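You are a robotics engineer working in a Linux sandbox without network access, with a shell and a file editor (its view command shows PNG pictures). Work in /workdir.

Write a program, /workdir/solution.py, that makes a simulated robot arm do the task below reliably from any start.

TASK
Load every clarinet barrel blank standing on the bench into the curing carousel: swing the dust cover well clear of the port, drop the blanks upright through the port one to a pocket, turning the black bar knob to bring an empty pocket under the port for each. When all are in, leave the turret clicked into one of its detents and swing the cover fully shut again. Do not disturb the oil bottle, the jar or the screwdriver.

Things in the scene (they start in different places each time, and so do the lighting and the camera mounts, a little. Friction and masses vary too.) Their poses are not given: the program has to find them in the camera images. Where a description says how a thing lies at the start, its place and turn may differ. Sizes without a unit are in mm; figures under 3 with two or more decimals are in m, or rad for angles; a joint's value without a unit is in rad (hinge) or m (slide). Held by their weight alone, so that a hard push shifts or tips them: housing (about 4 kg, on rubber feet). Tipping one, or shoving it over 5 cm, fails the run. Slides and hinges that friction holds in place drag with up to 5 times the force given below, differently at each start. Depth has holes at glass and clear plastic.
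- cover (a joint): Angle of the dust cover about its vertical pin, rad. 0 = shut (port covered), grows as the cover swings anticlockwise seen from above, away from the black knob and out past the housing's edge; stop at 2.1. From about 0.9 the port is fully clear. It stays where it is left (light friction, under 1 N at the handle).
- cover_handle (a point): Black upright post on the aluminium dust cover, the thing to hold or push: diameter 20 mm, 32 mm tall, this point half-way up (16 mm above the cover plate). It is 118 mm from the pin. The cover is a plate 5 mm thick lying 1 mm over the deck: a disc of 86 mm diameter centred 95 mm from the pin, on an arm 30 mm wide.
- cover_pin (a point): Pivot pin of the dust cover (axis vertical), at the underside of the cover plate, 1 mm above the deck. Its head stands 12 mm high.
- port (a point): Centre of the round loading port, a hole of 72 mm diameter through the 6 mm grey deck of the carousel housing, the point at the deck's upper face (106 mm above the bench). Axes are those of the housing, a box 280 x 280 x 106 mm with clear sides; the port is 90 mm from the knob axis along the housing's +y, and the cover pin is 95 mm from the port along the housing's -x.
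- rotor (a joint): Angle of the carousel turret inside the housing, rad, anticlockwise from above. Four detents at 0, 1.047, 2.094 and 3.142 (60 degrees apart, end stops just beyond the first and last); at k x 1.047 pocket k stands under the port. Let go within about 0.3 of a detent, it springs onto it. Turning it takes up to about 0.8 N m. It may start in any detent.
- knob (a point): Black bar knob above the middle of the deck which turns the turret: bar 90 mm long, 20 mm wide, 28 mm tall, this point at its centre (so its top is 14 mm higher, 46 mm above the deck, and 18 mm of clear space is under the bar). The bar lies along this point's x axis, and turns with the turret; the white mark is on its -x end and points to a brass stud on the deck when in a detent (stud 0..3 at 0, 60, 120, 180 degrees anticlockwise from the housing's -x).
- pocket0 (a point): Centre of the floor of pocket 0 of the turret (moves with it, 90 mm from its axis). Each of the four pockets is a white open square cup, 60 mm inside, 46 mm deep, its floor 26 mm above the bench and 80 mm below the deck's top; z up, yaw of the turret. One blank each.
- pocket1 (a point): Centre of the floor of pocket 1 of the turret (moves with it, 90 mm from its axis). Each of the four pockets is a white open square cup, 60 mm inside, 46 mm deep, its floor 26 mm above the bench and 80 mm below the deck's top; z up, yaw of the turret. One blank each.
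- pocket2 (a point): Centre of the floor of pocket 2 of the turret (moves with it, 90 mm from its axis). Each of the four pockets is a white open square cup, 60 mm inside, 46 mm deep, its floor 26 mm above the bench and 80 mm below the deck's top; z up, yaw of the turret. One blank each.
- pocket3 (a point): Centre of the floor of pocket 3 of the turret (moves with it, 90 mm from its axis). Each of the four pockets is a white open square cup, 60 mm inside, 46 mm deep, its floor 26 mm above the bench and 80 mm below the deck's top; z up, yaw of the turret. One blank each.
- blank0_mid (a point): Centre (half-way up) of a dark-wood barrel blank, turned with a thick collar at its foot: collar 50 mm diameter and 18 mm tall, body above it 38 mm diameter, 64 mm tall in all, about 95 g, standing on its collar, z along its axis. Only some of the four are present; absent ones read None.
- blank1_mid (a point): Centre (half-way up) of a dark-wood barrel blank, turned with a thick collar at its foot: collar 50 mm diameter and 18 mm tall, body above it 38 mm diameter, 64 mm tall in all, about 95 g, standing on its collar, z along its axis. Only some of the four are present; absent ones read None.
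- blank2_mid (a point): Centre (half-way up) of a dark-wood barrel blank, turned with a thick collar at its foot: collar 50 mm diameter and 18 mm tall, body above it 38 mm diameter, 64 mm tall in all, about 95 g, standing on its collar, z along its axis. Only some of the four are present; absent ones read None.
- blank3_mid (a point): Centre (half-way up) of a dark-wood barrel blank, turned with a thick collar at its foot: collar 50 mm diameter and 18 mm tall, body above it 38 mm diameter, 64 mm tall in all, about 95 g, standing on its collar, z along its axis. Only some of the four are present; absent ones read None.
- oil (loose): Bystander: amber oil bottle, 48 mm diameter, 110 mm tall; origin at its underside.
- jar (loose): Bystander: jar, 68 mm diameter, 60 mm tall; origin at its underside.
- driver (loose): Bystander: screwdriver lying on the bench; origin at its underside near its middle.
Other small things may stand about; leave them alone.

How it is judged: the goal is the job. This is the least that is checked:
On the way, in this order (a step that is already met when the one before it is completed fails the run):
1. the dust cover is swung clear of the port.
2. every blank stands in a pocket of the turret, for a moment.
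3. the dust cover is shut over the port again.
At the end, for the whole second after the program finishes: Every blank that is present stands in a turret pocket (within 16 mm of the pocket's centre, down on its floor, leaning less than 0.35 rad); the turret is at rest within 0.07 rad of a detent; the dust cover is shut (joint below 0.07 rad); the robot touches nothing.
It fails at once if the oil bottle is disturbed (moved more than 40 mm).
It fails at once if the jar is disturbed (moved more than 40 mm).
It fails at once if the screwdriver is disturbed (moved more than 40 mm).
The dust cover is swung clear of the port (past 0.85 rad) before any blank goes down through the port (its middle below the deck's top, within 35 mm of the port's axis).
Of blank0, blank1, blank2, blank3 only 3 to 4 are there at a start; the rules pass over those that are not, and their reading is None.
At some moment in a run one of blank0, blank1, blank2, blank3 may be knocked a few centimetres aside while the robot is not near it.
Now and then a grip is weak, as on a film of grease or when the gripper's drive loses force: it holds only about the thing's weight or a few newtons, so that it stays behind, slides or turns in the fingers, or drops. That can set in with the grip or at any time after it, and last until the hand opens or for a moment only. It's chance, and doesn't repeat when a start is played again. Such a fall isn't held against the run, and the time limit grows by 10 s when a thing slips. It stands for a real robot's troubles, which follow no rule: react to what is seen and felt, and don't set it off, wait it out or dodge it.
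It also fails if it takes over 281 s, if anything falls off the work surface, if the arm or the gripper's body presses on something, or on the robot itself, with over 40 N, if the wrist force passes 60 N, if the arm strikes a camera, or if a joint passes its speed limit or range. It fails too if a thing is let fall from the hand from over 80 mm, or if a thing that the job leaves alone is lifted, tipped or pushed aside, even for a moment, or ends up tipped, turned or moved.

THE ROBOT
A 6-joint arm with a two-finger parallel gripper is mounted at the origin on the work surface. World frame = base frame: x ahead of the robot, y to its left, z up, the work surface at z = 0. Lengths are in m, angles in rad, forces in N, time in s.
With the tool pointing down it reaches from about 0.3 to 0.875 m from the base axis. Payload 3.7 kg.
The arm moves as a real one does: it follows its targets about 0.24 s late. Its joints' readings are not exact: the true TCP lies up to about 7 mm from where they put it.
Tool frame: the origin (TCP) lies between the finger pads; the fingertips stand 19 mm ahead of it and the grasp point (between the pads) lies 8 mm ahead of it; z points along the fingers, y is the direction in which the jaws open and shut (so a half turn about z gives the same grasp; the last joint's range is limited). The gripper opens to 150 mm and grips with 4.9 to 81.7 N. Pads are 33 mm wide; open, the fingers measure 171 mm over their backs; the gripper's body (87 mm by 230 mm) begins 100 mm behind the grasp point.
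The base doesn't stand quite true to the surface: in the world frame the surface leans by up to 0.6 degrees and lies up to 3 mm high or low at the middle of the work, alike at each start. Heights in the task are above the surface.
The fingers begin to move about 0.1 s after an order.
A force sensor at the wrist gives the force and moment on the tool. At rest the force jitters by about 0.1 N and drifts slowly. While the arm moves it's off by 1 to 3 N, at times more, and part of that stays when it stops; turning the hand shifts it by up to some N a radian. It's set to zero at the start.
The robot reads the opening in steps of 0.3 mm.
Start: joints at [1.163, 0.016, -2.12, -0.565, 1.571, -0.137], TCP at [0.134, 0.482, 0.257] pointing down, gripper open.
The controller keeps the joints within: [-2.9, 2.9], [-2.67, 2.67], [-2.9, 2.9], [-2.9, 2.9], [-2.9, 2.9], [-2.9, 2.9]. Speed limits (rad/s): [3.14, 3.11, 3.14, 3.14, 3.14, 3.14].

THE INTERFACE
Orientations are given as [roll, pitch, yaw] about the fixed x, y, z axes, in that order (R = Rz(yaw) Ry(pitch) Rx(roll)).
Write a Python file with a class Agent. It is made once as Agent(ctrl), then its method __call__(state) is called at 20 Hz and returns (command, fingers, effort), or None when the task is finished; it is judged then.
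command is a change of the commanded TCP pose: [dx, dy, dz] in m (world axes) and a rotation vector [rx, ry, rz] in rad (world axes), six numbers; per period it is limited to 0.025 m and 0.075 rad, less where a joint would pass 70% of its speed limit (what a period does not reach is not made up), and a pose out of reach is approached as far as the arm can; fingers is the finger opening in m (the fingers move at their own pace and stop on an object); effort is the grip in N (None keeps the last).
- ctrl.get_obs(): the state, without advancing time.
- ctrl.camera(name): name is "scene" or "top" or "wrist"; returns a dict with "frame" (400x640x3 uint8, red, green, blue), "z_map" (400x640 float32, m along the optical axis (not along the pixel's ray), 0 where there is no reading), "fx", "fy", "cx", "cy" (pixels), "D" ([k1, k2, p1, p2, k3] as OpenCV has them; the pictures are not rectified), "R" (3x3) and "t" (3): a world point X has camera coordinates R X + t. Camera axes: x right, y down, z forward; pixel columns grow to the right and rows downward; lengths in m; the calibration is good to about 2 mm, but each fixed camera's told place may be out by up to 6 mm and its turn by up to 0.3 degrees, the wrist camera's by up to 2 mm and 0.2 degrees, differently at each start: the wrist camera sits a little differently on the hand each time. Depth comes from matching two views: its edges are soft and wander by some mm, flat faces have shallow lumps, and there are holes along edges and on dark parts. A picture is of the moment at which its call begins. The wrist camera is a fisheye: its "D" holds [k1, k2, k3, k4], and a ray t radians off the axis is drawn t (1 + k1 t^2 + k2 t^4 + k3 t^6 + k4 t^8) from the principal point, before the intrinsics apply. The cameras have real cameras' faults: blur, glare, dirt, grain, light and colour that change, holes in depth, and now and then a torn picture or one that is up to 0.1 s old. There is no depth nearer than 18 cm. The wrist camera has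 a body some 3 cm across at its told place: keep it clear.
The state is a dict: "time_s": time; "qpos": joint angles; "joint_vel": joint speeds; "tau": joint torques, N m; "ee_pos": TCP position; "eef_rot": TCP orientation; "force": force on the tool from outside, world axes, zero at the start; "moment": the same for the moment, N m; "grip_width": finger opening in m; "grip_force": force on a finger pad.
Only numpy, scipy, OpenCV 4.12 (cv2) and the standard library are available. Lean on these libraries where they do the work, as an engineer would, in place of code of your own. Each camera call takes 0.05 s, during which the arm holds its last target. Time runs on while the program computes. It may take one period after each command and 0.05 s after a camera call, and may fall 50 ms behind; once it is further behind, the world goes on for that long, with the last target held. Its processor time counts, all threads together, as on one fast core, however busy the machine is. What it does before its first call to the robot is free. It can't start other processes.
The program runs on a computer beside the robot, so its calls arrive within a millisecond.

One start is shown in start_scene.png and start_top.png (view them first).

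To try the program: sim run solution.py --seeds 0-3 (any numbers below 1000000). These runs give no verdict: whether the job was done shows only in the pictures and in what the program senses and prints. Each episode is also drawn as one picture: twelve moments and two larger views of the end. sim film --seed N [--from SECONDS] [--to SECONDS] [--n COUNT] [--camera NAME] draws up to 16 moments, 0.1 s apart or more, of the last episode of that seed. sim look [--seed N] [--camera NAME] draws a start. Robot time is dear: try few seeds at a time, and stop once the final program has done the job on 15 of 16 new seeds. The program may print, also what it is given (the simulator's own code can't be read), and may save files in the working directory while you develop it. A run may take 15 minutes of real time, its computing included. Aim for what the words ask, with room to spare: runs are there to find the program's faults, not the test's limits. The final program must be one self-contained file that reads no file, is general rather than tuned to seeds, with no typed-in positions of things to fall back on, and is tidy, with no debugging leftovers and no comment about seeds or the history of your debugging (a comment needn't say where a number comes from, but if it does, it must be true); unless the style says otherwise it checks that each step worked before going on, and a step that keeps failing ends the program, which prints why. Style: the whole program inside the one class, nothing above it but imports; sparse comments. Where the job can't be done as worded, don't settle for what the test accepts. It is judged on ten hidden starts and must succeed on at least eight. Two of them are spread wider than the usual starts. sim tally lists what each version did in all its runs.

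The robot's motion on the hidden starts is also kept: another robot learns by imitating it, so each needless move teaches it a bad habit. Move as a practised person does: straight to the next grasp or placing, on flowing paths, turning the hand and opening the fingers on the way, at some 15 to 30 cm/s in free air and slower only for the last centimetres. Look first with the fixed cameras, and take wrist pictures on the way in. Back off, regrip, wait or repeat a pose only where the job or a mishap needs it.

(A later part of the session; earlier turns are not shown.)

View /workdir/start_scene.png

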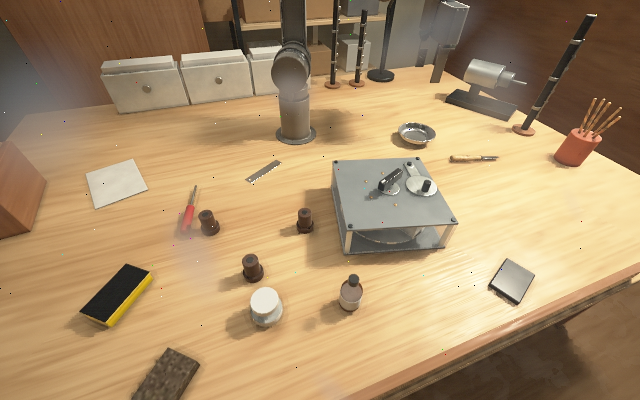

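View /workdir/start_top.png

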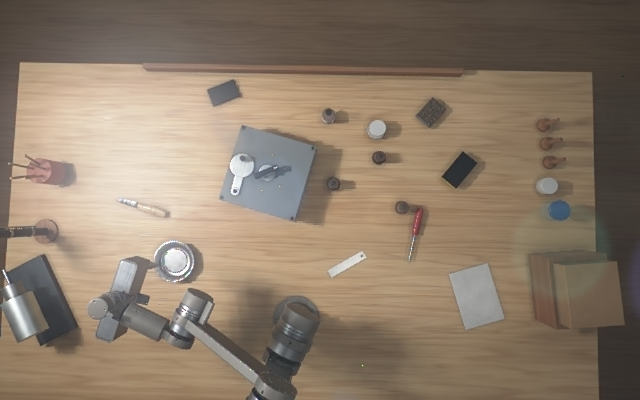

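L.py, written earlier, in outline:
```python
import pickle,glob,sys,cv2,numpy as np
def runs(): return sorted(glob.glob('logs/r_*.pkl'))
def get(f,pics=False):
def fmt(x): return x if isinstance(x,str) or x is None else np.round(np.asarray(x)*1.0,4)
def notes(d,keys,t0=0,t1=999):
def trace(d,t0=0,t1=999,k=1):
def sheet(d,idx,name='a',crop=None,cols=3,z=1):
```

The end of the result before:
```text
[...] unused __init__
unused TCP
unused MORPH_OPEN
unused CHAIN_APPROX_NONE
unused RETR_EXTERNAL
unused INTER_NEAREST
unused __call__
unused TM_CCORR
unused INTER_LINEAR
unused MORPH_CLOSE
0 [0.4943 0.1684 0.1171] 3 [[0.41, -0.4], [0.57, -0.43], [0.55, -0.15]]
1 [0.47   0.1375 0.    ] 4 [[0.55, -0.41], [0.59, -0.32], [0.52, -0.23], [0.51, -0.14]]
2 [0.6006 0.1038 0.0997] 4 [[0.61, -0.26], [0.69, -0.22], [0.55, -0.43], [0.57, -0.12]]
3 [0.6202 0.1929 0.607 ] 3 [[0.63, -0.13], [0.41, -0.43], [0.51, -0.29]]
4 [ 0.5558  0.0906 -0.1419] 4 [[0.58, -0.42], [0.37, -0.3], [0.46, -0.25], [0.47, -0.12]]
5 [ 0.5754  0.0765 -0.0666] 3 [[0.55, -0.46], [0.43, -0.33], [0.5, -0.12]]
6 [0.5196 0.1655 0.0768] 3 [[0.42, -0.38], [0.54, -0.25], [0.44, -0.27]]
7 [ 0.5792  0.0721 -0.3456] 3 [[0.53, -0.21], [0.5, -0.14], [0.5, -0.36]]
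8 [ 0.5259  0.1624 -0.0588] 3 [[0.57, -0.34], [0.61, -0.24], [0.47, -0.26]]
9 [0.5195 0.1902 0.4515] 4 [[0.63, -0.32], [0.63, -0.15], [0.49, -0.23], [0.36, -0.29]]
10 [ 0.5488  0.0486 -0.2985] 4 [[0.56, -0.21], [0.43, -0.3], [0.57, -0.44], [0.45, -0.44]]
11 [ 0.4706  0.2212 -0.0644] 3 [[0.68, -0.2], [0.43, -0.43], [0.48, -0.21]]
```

```bash
cd /workdir && sim run solution.py --seeds 100-103
```

```text
seed 100: ran (51.75 s)
  peaks (forces smoothed over 0.04 s; joint_speed as a share of its limit): {'wrist_N': 18.71, 'joint_speed': 0.41}
  printed:
    Done: 4 blanks loaded, turret in a detent, cover shut.
seed 101: ran (45.65 s)
  peaks (forces smoothed over 0.04 s; joint_speed as a share of its limit): {'wrist_N': 40.89, 'joint_speed': 0.31}
  printed:
    32.5 s, load_blank: the grip slipped
    Done: 3 blanks loaded, turret in a detent, cover shut.
seed 102: ran (52.63 s, 0.07 s of it while the program computed)
  peaks (forces smoothed over 0.04 s; joint_speed as a share of its limit): {'wrist_N': 17.17, 'joint_speed': 0.45}
  printed:
    24.0 s, load_blank: the hand bumped into something
    Done: 3 blanks loaded, turret in a detent, cover shut.
seed 103: ran (45.3 s)
  peaks (forces smoothed over 0.04 s; joint_speed as a share of its limit): {'wrist_N': 15.37, 'joint_speed': 0.31}
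  printed:
    Done: 3 blanks loaded, turret in a detent, cover shut.
seed 100 drawn, picture: /workdir/pics/film_32_100.png
seed 101 drawn, picture: /workdir/pics/film_32_101.png
seed 102 drawn, picture: /workdir/pics/film_32_102.png
seed 103 drawn, picture: /workdir/pics/film_32_103.png
4 run
```

View /workdir/pics/film_32_101.png

View /workdir/pics/film_32_102.png

```bash
cd /workdir && sim film --seed 101 --from 31 --to 36 --n 16; sim film --seed 102 --from 22 --to 25.5 --n 16; sim film --seed 102 --from 22 --to 25 --n 12 --camera wrist; sim tally | tail -2
```

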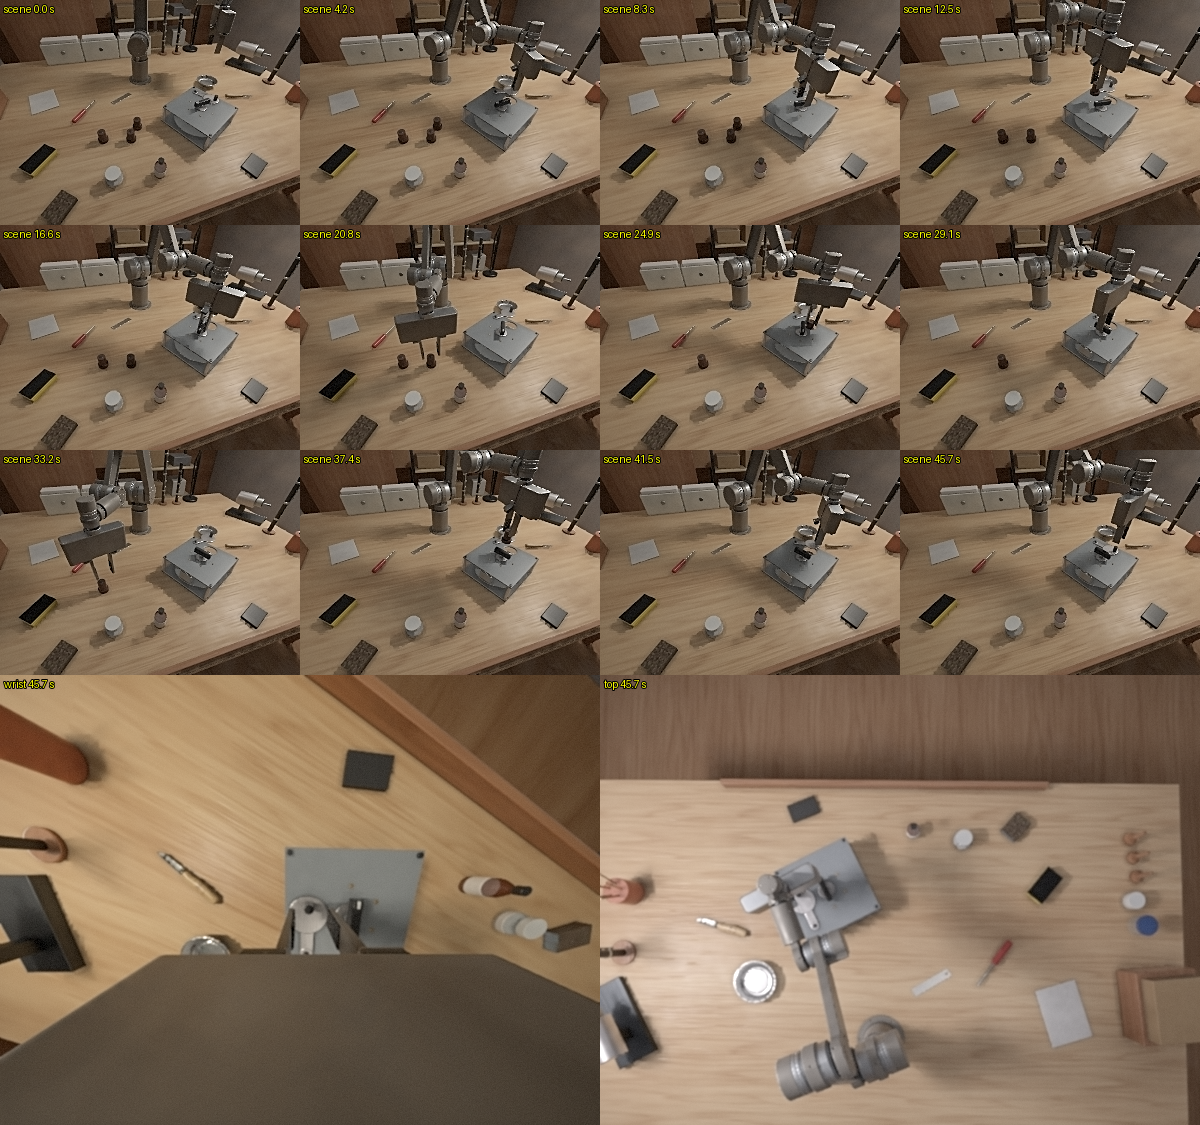

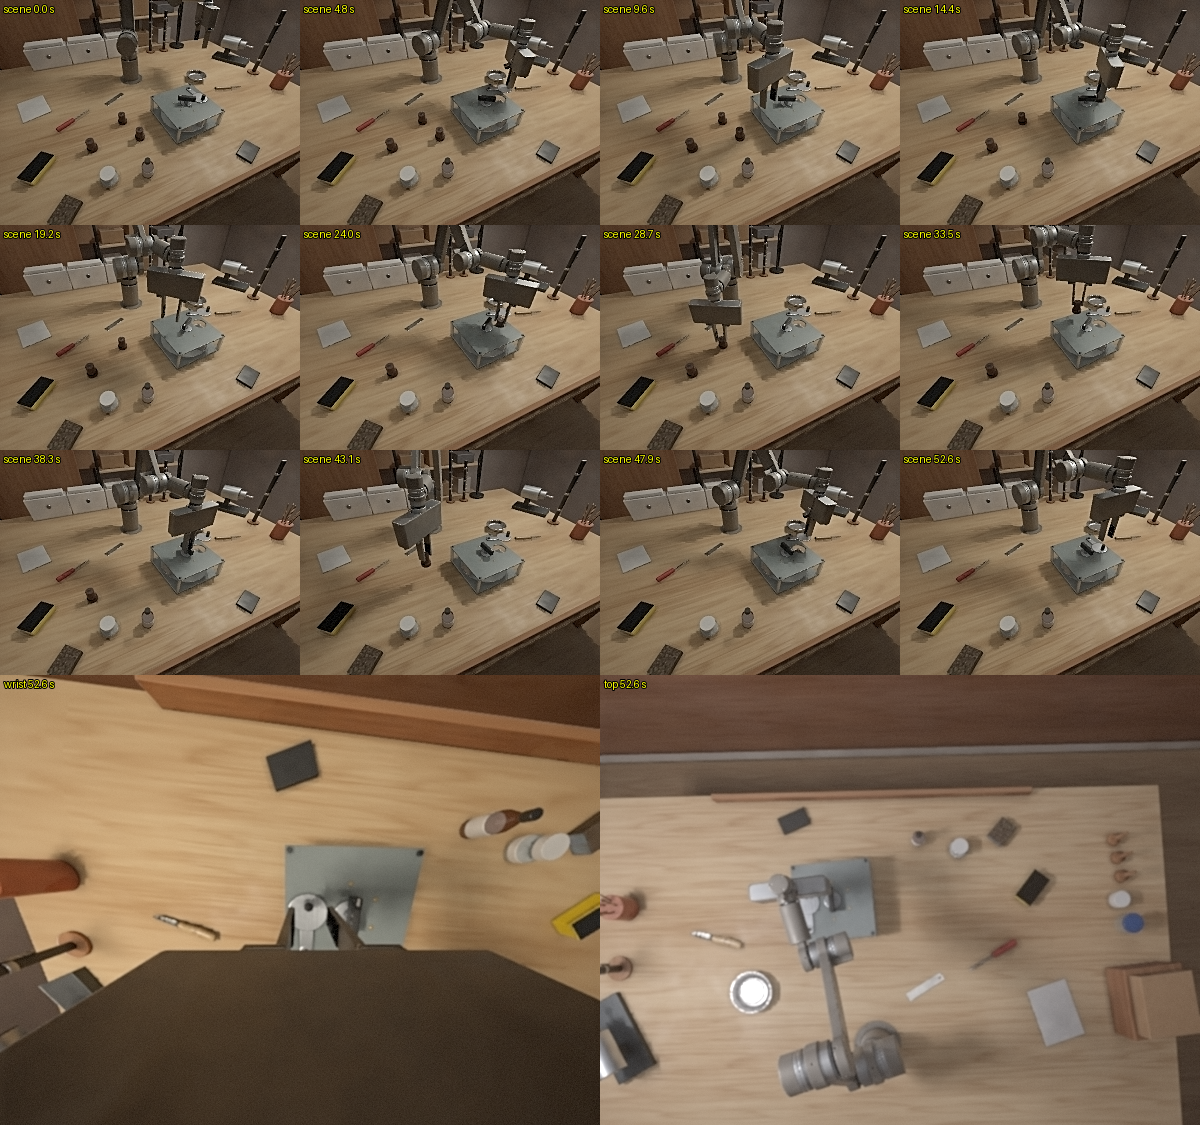

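```text
picture: /workdir/pics/part_3_101.png
picture: /workdir/pics/part_4_102.png
picture: /workdir/pics/part_5_102.png
version 12, dev.py: 1 runs, on seeds 10; peak wrist force 39 N, highest fall 32 mm, largest shift of a thing to be left alone 0 mm
version 13, solution.py as it stands: 4 runs, on seeds 100-103; peak wrist force 41 N, highest fall 20 mm, largest shift of a thing to be left alone 0 mm
```

```bash
cd /workdir && cat with_notes.txt harness.py > dev.py && sim run dev.py --seeds 101-102 && cat > t.py <<'E'
from L import *
for f,n in zip(runs()[-2:],'ab'):
    d=get(f);print(f)
    plot(d,n)
    F=np.array([np.linalg.norm(l['st']['force']) for l in d['log']]);t=np.array([l['st']['time_s'] for l in d['log']])
    k=F.argmax();trace(d,t[k]-.6,t[k]+.8)
E
python t.py
```

View /workdir/pics/part_5_102.png

```text
seed 101: ran (43.24 s, 0.19 s of it while the program computed)
  peaks (forces smoothed over 0.04 s; joint_speed as a share of its limit): {'wrist_N': 40.89, 'joint_speed': 0.31}
  printed:
    Done: 3 blanks loaded, turret in a detent, cover shut.
    /workdir/logs/r_225706_529_190.pkl open@0.0 turn@4.8 load@7.9 turn@13.9 load@17.4 turn@25.2 load@28.7 shut@35.9 end@41.6
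seed 102: ran (42.27 s, 0.12 s of it while the program computed)
  peaks (forces smoothed over 0.04 s; joint_speed as a share of its limit): {'wrist_N': 16.81, 'joint_speed': 0.45}
  printed:
    Done: 3 blanks loaded, turret in a detent, cover shut.
    /workdir/logs/r_225722_525_137.pkl open@0.0 turn@5.2 load@8.1 turn@14.8 load@18.2 turn@24.3 load@27.8 shut@35.1 end@40.7
seed 101 drawn, picture: /workdir/pics/film_34_101.png
seed 102 drawn, picture: /workdir/pics/film_34_102.png
2 run
logs/r_225706_529_190.pkl
6.50 [0.529 0.196 0.134 1.753 0.   ] [ 1.3 -1.7 14.6] [-0.3 -0.8 -0.7] 0.02 w 50.1/50 f 0
6.55 [0.529 0.196 0.131 1.753 0.   ] [ 1.1 -1.9 13.2] [-0.5 -0.6 -0.3] 0.02 w 50.1/50 f 0
6.60 [0.529 0.196 0.13  1.753 0.   ] [ 1.  -1.6 11.1] [-1.2 -1.1 -0.4] 0.02 w 50.1/50 f 0
6.65 [0.529 0.196 0.128 1.753 0.   ] [ 1.  -1.   9.1] [-0.6 -0.9  0.5] 0.02 w 50.1/50 f 0
6.70 [0.529 0.196 0.128 1.753 0.   ] [ 0.8 -0.5  6.2] [-0.3  0.4  0.5] 0.02 w 50.1/50 f 0
6.75 [0.529 0.196 0.128 1.753 0.   ] [ 0.5 -0.2  3.7] [-0.3  0.1  0. ] 0.03 w 50.1/8 f 0
6.80 [0.529 0.196 0.128 1.753 0.   ] [0.3 0.1 1.9] [-0.4 -0.  -0. ] 0.02 w 50.1/8 f 0
6.85 [0.529 0.196 0.128 1.753 0.   ] [0.2 0.2 0.9] [-0.8 -0.2  0.1] 0.02 w 50.1/8 f 0
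6.90 [0.529 0.196 0.128 1.753 0.   ] [0.3 0.3 0.7] [-0.6 -0.3 -0.1] 0.02 w 46.2/8 f 0
6.95 [0.529 0.196 0.128 1.753 0.   ] [0.4 0.4 0.8] [-0.5 -0.4  0.2] 0.01 w 39.0/8 f 0
7.00 [0.529 0.196 0.128 1.753 0.   ] [0.5 0.4 0.9] [-0.6 -0.3  0.2] 0.02 w 30.7/8 f 0
7.05 [0.529 0.196 0.128 1.753 0.   ] [-0.1  0.4  0.6] [-49.8 -11.5  43.2] -0.19 w 22.3/8 f 25
7.10 [0.529 0.196 0.128 1.753 0.   ] [-0.4  0.4  0.8] [ 1.5 -1.2 -1.2] -0.17 w 19.7/8 f 60
7.15 [0.529 0.196 0.128 1.748 0.   ] [-0.3  0.5  0.8] [-0.9 -1.6  4.1] -0.2 w 19.7/8 f 60
7.20 [0.529 0.196 0.128 1.736 0.   ] [-0.3  0.5  0.8] [-1.  -1.6  4.3] -0.2 w 19.7/8 f 60
7.25 [0.529 0.196 0.128 1.714 0.   ] [-0.3  0.5  0.8] [-0.8 -1.5  4.6] -0.13 w 19.7/8 f 60
7.30 [0.529 0.196 0.128 1.683 0.   ] [-0.3  0.5  0.7] [-2.3 -1.8  4.8] 0.06 w 19.7/8 f 60
7.35 [0.529 0.196 0.128 1.644 0.   ] [-0.2  0.5  0.7] [-4.7 -2.   6.7] 0.09 w 19.7/8 f 60
7.40 [0.529 0.196 0.128 1.605 0.   ] [-0.2  0.5  0.6] [-4.8 -2.4  6.6] 0.13 w 19.7/8 f 60
7.45 [0.529 0.196 0.128 1.575 0.   ] [-0.2  0.5  0.6] [-3.7 -2.1  5.6] 0.18 w 19.7/8 f 60
7.50 [0.529 0.196 0.128 1.554 0.   ] [-0.2  0.5  0.6] [-2.4 -2.3  5.2] 0.21 w 19.7/8 f 60
7.55 [0.529 0.196 0.128 1.542 0.   ] [-0.2  0.5  0.6] [-2.1 -1.9  5.7] 0.23 w 19.7/8 f 60
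7.60 [0.529 0.196 0.128 1.538 0.   ] [-0.2  0.5  0.6] [-1.7 -1.5  5.4] 0.23 w 19.7/8 f 60
7.65 [0.529 0.196 0.128 1.538 0.   ] [-0.2  0.5  0.5] [-1.6 -2.2  4.2] 0.24 w 19.7/8 f 60
7.70 [0.529 0.196 0.128 1.538 0.   ] [-0.2  0.5  0.5] [-1.1 -1.3  4.3] 0.24 w 19.7/64 f 60
7.75 [0.529 0.196 0.128 1.538 0.   ] [-0.2  0.5  0.5] [-1.1 -1.6  3.5] 0.24 w 19.7/64 f 60
7.80 [0.529 0.196 0.128 1.538 0.   ] [-0.2  0.5  0.6] [-1.2 -1.8  3.6] 0.24 w 19.7/64 f 60
7.85 [0.529 0.196 0.128 1.538 0.   ] [-0.1  0.5  0.6] [-0.4  0.2 -0.1] 0.01 w 23.5/64 f 0
logs/r_225722_525_137.pkl
6.85 [0.525 0.149 0.132 1.015 0.   ] [ 1.5 -0.8 13.6] [-0.5  0.1  0.4] -0.0 w 50.1/50 f 0
6.90 [0.525 0.149 0.13  1.015 0.   ] [ 1.4 -0.6 11.6] [-0.6 -0.   1.4] 0.01 w 50.1/50 f 0
6.95 [0.525 0.149 0.129 1.015 0.   ] [ 1.3 -0.4  9.5] [-0.6 -0.2 -0.7] 0.0 w 50.1/50 f 0
7.00 [0.525 0.149 0.128 1.015 0.   ] [ 0.9 -0.2  6.9] [-0.2  0.8 -0.3] 0.0 w 50.1/50 f 0
7.05 [0.525 0.149 0.128 1.015 0.   ] [ 0.6 -0.   4.2] [-0.3  0.5 -1.2] 0.0 w 50.1/8 f 0
7.10 [0.525 0.149 0.128 1.015 0.   ] [0.3 0.1 2.2] [ 0.5 -0.  -0.1] -0.0 w 50.1/8 f 0
7.15 [0.525 0.149 0.128 1.015 0.   ] [0.2 0.2 1.1] [ 0.   0.3 -0.2] 0.0 w 50.1/8 f 0
7.20 [0.525 0.149 0.128 1.015 0.   ] [0.3 0.3 0.8] [ 0.1  0.1 -0.3] -0.0 w 46.2/8 f 0
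7.25 [0.525 0.149 0.128 1.015 0.   ] [0.4 0.4 0.9] [-0.2  0.2  0.1] 0.0 w 39.0/8 f 0
7.30 [0.525 0.149 0.128 1.015 0.   ] [0.5 0.4 1. ] [-0.1 -0.  -0. ] 0.0 w 30.7/8 f 0
7.35 [0.525 0.149 0.128 1.015 0.   ] [0.5 0.5 1. ] [0.  0.3 0.2] -0.0 w 22.1/8 f 0
7.40 [0.525 0.149 0.128 1.015 0.   ] [0.1 0.9 0.8] [-9.3 -1.4 14.8] -0.04 w 19.7/8 f 60
7.45 [0.525 0.149 0.128 1.02  0.   ] [0.2 0.9 0.7] [-9.4 -1.5 14.1] -0.02 w 19.7/8 f 60
7.50 [0.525 0.149 0.129 1.033 0.   ] [0.3 0.9 0.6] [-9.6 -1.6 14.2] -0.03 w 19.7/8 f 60
7.55 [0.525 0.149 0.129 1.055 0.   ] [0.3 0.9 0.5] [-9.5 -1.5 14.1] -0.04 w 19.7/8 f 60
7.60 [0.525 0.149 0.129 1.085 0.   ] [0.4 0.9 0.5] [-8.1 -1.7 10.6] -0.11 w 19.7/8 f 60
7.65 [0.525 0.149 0.129 1.111 0.   ] [0.4 0.9 0.4] [-7.5 -0.6  8.7] -0.14 w 19.7/8 f 60
7.70 [0.525 0.149 0.129 1.129 0.   ] [0.4 0.9 0.4] [-6.5 -0.2  6.5] -0.17 w 19.7/8 f 60
7.75 [0.525 0.149 0.129 1.138 0.   ] [0.4 0.9 0.4] [-6.   0.5  5.1] -0.18 w 19.7/8 f 60
7.80 [0.525 0.149 0.129 1.139 0.   ] [0.4 0.9 0.3] [-5.  -0.5  5. ] -0.19 w 19.7/8 f 60
7.85 [0.525 0.149 0.129 1.139 0.   ] [0.3 0.9 0.3] [-4.3  0.6  4.8] -0.19 w 19.7/8 f 60
7.90 [0.525 0.149 0.129 1.139 0.   ] [0.3 1.  0.3] [-4.   0.4  4.4] -0.18 w 19.7/64 f 60
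7.95 [0.525 0.149 0.129 1.139 0.   ] [0.3 0.9 0.3] [-3.2  0.8  3.8] -0.18 w 19.7/64 f 60
8.00 [0.525 0.149 0.129 1.139 0.   ] [0.3 0.9 0.3] [-1.7  0.8  2.2] -0.18 w 19.7/64 f 60
8.05 [0.525 0.149 0.129 1.139 0.   ] [0.3 0.6 0.4] [-0.1  0.2 -1. ] 0.0 w 23.5/64 f 0
8.10 [0.525 0.149 0.131 1.139 0.   ] [ 0.3  0.5 -1.9] [ 0.1  0.  -0.3] -0.01 w 30.7/64 f 0
8.20 [0.525 0.149 0.137 1.139 0.   ] [ 0.3  0.5 -7.4] [0.3 0.1 0.2] 0.01 w 47.7/64 f 0
```

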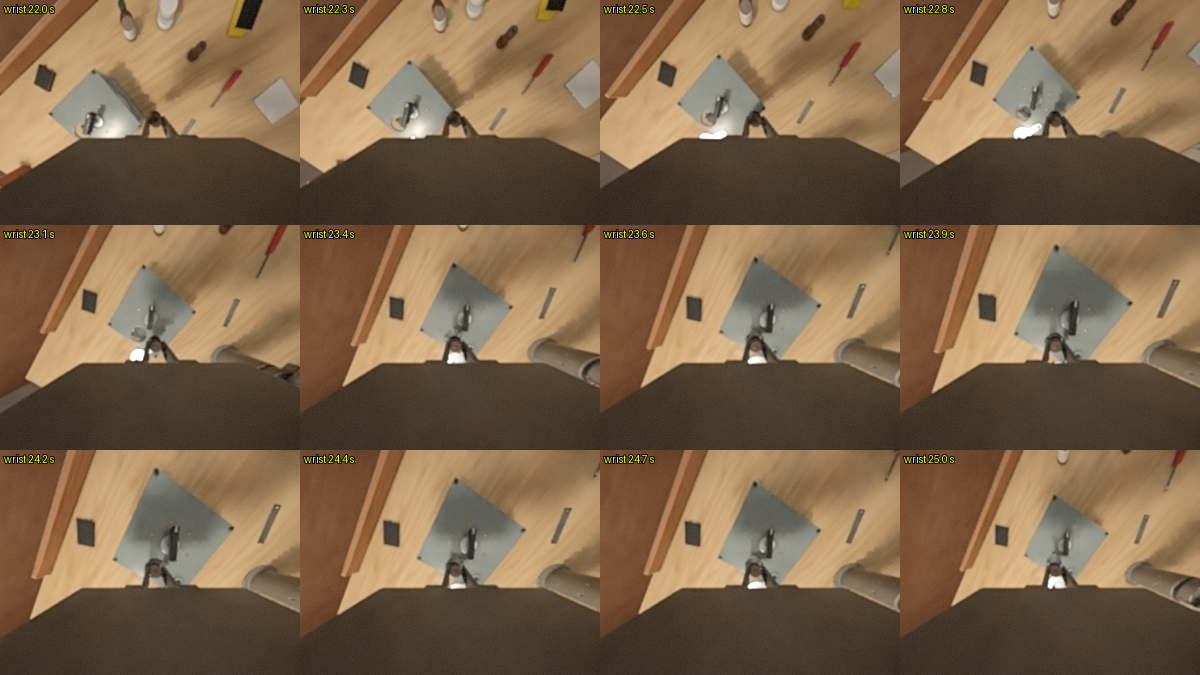

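```bash
cd /workdir && cat > t.py <<'E'
from L import *
d=get(runs()[-1],True)
notes(d,['held','housing','bar','collar'],18,26)
trace(d,22.6,24.6)
for l in d['log']:
    if 23.5<l['st']['time_s']<24: print(l['housing'],l['rotor'])
E
python t.py
```

View /workdir/pics/part_4_102.png

```text
75 18.3 housing [ 0.5244  0.1467  0.0923 -0.0017 -0.0103 -0.0018] [26.  1. 10. 23.]
75 18.3 bar -1.0371 0.0003 -0.0179 24.0
76 18.45 housing [ 0.5244  0.1467  0.0922 -0.0017 -0.0104 -0.0017] [26.  1. 11. 24.]
76 18.45 bar -1.0298 0.0004 -0.0183 26.0
77 18.6 housing [ 0.5245  0.1467  0.0924 -0.0017 -0.0105 -0.0018] [26.  2. 10. 22.]
77 18.6 bar -1.0406 0.0003 -0.0064 28.0
78 18.75 housing [ 0.5244  0.1467  0.0929 -0.0016 -0.0105 -0.0016] [26.  4. 11. 23.]
78 18.75 bar -1.0453 0.0003 -0.001 33.0
79 18.9 housing [ 0.5243  0.1463  0.0911 -0.0015 -0.0104 -0.0018] [26.  1.  8. 21.]
79 18.9 bar -1.0587 0.0003 0.0033 32.0
80 19.05 housing [ 0.5242  0.146   0.0897 -0.0014 -0.0101 -0.0015] [24.  0.  5. 22.]
81 19.2 housing [ 0.5239  0.1477  0.0901 -0.0012 -0.0099 -0.0015] [25.  1.  0.  0.]
82 19.35 housing [ 0.5237  0.1479  0.0883 -0.0011 -0.0096 -0.001 ] [25.  1.  0.  0.]
83 19.5 housing [ 0.5236  0.148   0.0925 -0.0009 -0.0093 -0.0009] [23.  1.  0.  0.]
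83 19.5 collar [ 0.4294 -0.1832  0.0003] 21.0 25.0 -0.0006
84 19.65 housing [ 0.5233  0.1479  0.0921 -0.0007 -0.0089 -0.0007] [24.  1.  0.  0.]
84 19.65 collar [ 0.4291 -0.183   0.0004] 16.0 25.0 -0.0002
85 19.8 housing [ 0.5232  0.1474  0.0917 -0.0005 -0.0086 -0.0006] [23.  1.  0.  0.]
85 19.8 collar [ 0.4292 -0.1831  0.0005] 12.0 25.0 -0.0002
86 19.95 collar [ 0.429  -0.1829  0.0005] 13.0 15.0 -0.0001
87 20.1 collar [ 0.4287 -0.1834  0.0006] 15.0 17.0 0.0
88 20.25 collar [ 0.4286 -0.1833  0.0007] 12.0 25.0 0.0001
89 21.0 collar [ 0.4298 -0.1826  0.0018] 12.0 12.0 -0.0015
89 21.0 held [0.0001 0.0007]
90 21.15 collar [ 0.4286 -0.1819  0.0028] 12.0 12.0 -0.0019
90 21.15 held [0.0003 0.0008]
91 21.3 collar [ 0.4282 -0.1813  0.0165] 11.0 12.0 -0.0026
91 21.3 held [0.0004 0.001 ]
92 21.45 collar [ 0.4288 -0.182   0.0464] 15.0 13.0 -0.0008
92 21.45 held [ 0.0003 -0.0004]
93 21.6 collar [ 0.4279 -0.1647  0.078 ] 21.0 13.0 -0.0005
93 21.6 held [ 0.     -0.0003]
94 21.75 collar [ 0.424  -0.1315  0.0998] 22.0 13.0 -0.0003
94 21.75 held [-0.0001 -0.0003]
95 21.9 housing [ 0.5233  0.147   0.0907 -0.0005 -0.0084 -0.0006] [25.  5.  0.  0.]
95 21.9 collar [ 0.4193 -0.0938  0.1141] 15.0 13.0 -0.0004
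95 21.9 held [-0.     -0.0004]
96 22.05 housing [ 0.5234  0.1475  0.0931 -0.0007 -0.009  -0.0008] [24.  5.  0.  0.]
97 22.2 housing [ 0.5236  0.1474  0.0935 -0.0009 -0.0095 -0.0011] [24.  9.  0.  0.]
97 22.2 bar -1.0514 -0.0025 0.0246 11.0
98 22.35 housing [ 0.5238  0.1479  0.093  -0.0012 -0.0099 -0.0013] [24.  8.  0.  0.]
98 22.35 bar -1.0623 -0.0019 0.0149 12.0
99 22.5 housing [ 0.5239  0.1477  0.0945 -0.0014 -0.0101 -0.0016] [24.  8.  3. 20.]
99 22.5 bar -1.0514 -0.0015 0.0019 13.0
100 22.65 housing [ 0.5241  0.1481  0.0938 -0.0015 -0.0106 -0.0018] [24.  7.  5. 19.]
100 22.65 bar -1.0352 -0.0016 -0.0155 15.0
101 22.8 housing [ 0.5241  0.1484  0.0932 -0.0017 -0.0108 -0.0018] [24. 12.  9. 16.]
101 22.8 bar -1.0449 -0.0012 -0.0038 17.0
102 22.95 housing [ 0.5242  0.1483  0.0907 -0.0018 -0.011  -0.0019] [16. 12. 10.  5.]
102 22.95 bar -1.0582 -0.0005 0.0099 17.0
103 23.1 housing [ 0.5248  0.1481  0.0935 -0.0019 -0.011  -0.002 ] [24. 10.  5.  0.]
103 23.1 bar -1.074 -0.0003 0.0277 26.0
104 23.25 housing [ 0.525   0.148   0.0914 -0.0019 -0.0111 -0.0019] [25. 13.  7.  8.]
104 23.25 bar -1.0516 0.0002 0.0252 16.0
105 23.4 housing [ 0.5248  0.1476  0.0927 -0.002  -0.011  -0.0018] [26. 11. 22. 12.]
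105 23.4 bar -1.0384 0.001 -0.0038 17.0
106 23.55 housing [ 0.5245  0.1475  0.092  -0.002  -0.011  -0.0017] [25. 11. 18. 19.]
106 23.55 bar -1.0641 0.0012 0.0191 17.0
107 24.35 housing [ 0.5248  0.1469  0.0927 -0.0022 -0.0108 -0.0016] [21.  9. 18. 18.]
107 24.35 bar -1.0568 0.0016 0.0094 17.0
108 24.5 housing [ 0.5247  0.1468  0.0926 -0.0022 -0.0107 -0.0017] [21.  9. 18. 18.]
108 24.5 bar -1.0505 0.0017 0.0031 17.0
109 24.65 housing [ 0.525   0.1468  0.0939 -0.0022 -0.0107 -0.0018] [22. 10. 15. 15.]
109 24.65 bar -1.0662 0.0013 0.0154 17.0
110 24.8 housing [ 0.5249  0.147   0.0945 -0.002  -0.0109 -0.0014] [24. 13. 18. 12.]
110 24.8 bar -1.0596 0.001 0.0082 17.0
111 24.95 housing [ 0.5246  0.1475  0.0928 -0.0019 -0.0107 -0.0017] [26. 10. 19.  4.]
111 24.95 bar -1.0458 0.0005 -0.011 17.0
112 25.1 housing [ 0.5244  0.1476  0.0902 -0.0017 -0.0107 -0.0019] [26.  5. 15.  2.]
112 25.1 bar -1.0298 -0.0 -0.0235 12.0
113 25.25 housing [ 0.5244  0.1464  0.0914 -0.0016 -0.0105 -0.0016] [26.  1. 12. 20.]
113 25.25 bar -1.0413 0.0007 -0.0113 32.0
114 25.4 housing [ 0.5243  0.1468  0.0921 -0.0017 -0.0104 -0.0016] [26.  3.  9. 22.]
114 25.4 bar -1.0361 0.0004 -0.0133 30.0
22.60 [ 0.423  0.136  0.203 -0.769  0.   ] [ -7.8 -51.   -3.7] [ 0.4  1.7 -1.8] -0.0 w 37.5/26 f 15
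22.65 [ 0.429  0.155  0.204 -0.789  0.   ] [-12.  -57.3  -3.3] [-1.2  1.2 -1.1] 0.01 w 37.5/26 f 15
22.75 [ 0.436  0.173  0.205 -0.81   0.   ] [-14.9 -49.7  -1.2] [-0.  1.  0.] -0.0 w 37.5/26 f 15
22.80 [ 0.446  0.19   0.205 -0.834  0.   ] [-21.5 -54.6   0.1] [1.3 1.2 0.1] 0.0 w 37.5/26 f 15
22.90 [ 0.458  0.206  0.204 -0.859  0.   ] [-25.2 -45.3   2.8] [ 0.4 -0.1 -1.4] -0.0 w 37.5/26 f 15
22.95 [ 0.472  0.219  0.201 -0.885  0.   ] [-34.5 -46.9   5.8] [ 0.4  0.7 -1.9] -0.0 w 37.5/26 f 15
23.05 [ 0.488  0.229  0.197 -0.912  0.   ] [-37.4 -34.1  10. ] [ 0.5  0.5 -1. ] 0.0 w 37.5/26 f 15
23.10 [ 0.502  0.235  0.191 -0.933  0.   ] [-44.  -29.6  15.3] [ 0.2  1.4 -2.2] 0.0 w 37.5/26 f 15
23.20 [ 0.512  0.237  0.184 -0.947  0.   ] [-35.4 -15.   19. ] [-0.3  1.2  0.1] -0.0 w 37.5/26 f 15
23.25 [ 0.516  0.238  0.175 -0.952  0.   ] [-29.2  -9.2  24.5] [ 1.   1.8 -0.5] 0.0 w 37.5/26 f 15
23.35 [ 0.516  0.238  0.164 -0.952  0.   ] [-11.   -1.2  27.5] [ 2.3  1.2 -1.9] -0.01 w 37.5/26 f 15
23.40 [ 0.516  0.238  0.153 -0.952  0.   ] [-5.1  0.8 33.4] [1.7 0.  0.3] -0.01 w 37.5/26 f 15
23.50 [ 0.517  0.238  0.143 -0.952  0.   ] [ 0.9  2.5 30.6] [1.6 0.4 0.8] 0.0 w 37.5/26 f 15
23.55 [ 0.517  0.238  0.135 -0.952  0.   ] [ 0.8  2.5 31.5] [ 0.2 -0.6 -0.1] 0.0 w 37.5/26 f 15
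23.65 [ 0.517  0.238  0.128 -0.952  0.   ] [ 0.3  2.1 23.7] [ 0.5  0.9 -2.3] 0.0 w 37.5/26 f 15
23.70 [ 0.517  0.238  0.124 -0.952  0.   ] [-0.2  1.9 21.2] [-0.5  0.4 -2.3] 0.0 w 37.5/26 f 15
23.75 [ 0.517  0.238  0.12  -0.952  0.   ] [-0.2  1.8 19.1] [-0.8  0.7 -2.3] -0.0 w 37.5/26 f 15
23.80 [ 0.517  0.238  0.117 -0.952  0.   ] [-0.2  1.8 17.2] [-0.6 -1.4 -1.8] 0.0 w 37.5/26 f 15
23.85 [ 0.517  0.238  0.113 -0.952  0.   ] [-0.2  1.7 15.3] [-0.5 -0.3 -0.8] 0.0 w 37.5/26 f 15
23.90 [ 0.517  0.238  0.111 -0.952  0.   ] [-0.3  1.7 12.9] [-0.3  0.1 -1. ] -0.01 w 37.5/26 f 15
23.95 [ 0.517  0.238  0.11  -0.952  0.   ] [-0.2  1.6 10.3] [ 0.5 -0.9 -1.5] 0.0 w 37.5/26 f 15
24.00 [ 0.517  0.238  0.109 -0.952  0.   ] [-0.1  1.4  7.7] [ 0.4 -0.6 -1.2] 0.0 w 37.5/26 f 15
24.05 [ 0.517  0.238  0.109 -0.952  0.   ] [-0.2  1.2  4.8] [-0.1 -0.8 -1.8] -0.0 w 37.5/26 f 15
24.10 [ 0.517  0.238  0.109 -0.952  0.   ] [-0.2  1.   2.7] [-0.1 -0.1 -1.6] 0.0 w 37.5/50 f 15
24.15 [ 0.517  0.238  0.109 -0.952  0.   ] [-0.1  0.8  1.4] [ 0.   0.4 -1.3] 0.0 w 37.5/50 f 15
24.20 [ 0.517  0.238  0.109 -0.952  0.   ] [-0.   0.7  0.8] [-0.1  0.1 -1. ] -0.0 w 37.5/50 f 15
24.25 [ 0.517  0.238  0.109 -0.952  0.   ] [0.2 0.7 1. ] [0.3 0.2 0.4] 0.0 w 41.4/50 f 0
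24.30 [ 0.517  0.238  0.111 -0.952  0.   ] [ 0.4  0.7 -1.3] [0.2 0.3 0. ] 0.0 w 46.8/50 f 0
24.35 [ 0.517  0.238  0.117 -0.952  0.   ] [ 0.5  0.7 -6.8] [ 0.2  0.1 -0.2] 0.01 w 48.9/50 f 0
24.45 [ 0.517  0.238  0.127 -0.952  0.   ] [  0.2   0.5 -16.4] [ 0.5  0.6 -0.1] 0.0 w 49.8/50 f 0
24.50 [ 0.517  0.238  0.14  -0.952  0.   ] [ -0.4   0.3 -29.4] [ 0.5  0.1 -1.2] 0.0 w 50.1/50 f 0
24.60 [ 0.517  0.236  0.155 -0.952  0.   ] [ -1.2   1.4 -36.6] [-0.5 -0.1 -0.6] 0.0 w 50.1/50 f 0
[ 0.5248  0.148   0.092  -0.0019 -0.011  -0.0019] 2.093878188622399
[ 0.5248  0.148   0.092  -0.0019 -0.011  -0.0019] 2.093878188622399
[ 0.5248  0.148   0.092  -0.0019 -0.011  -0.0019] 2.093878188622399
[ 0.5248  0.148   0.092  -0.0019 -0.011  -0.0019] 2.093878188622399
[ 0.5248  0.148   0.092  -0.0019 -0.011  -0.0019] 2.093878188622399
[ 0.5248  0.148   0.092  -0.0019 -0.011  -0.0019] 2.093878188622399
[ 0.5248  0.148   0.092  -0.0019 -0.011  -0.0019] 2.093878188622399
[ 0.5248  0.148   0.092  -0.0019 -0.011  -0.0019] 2.093878188622399
```

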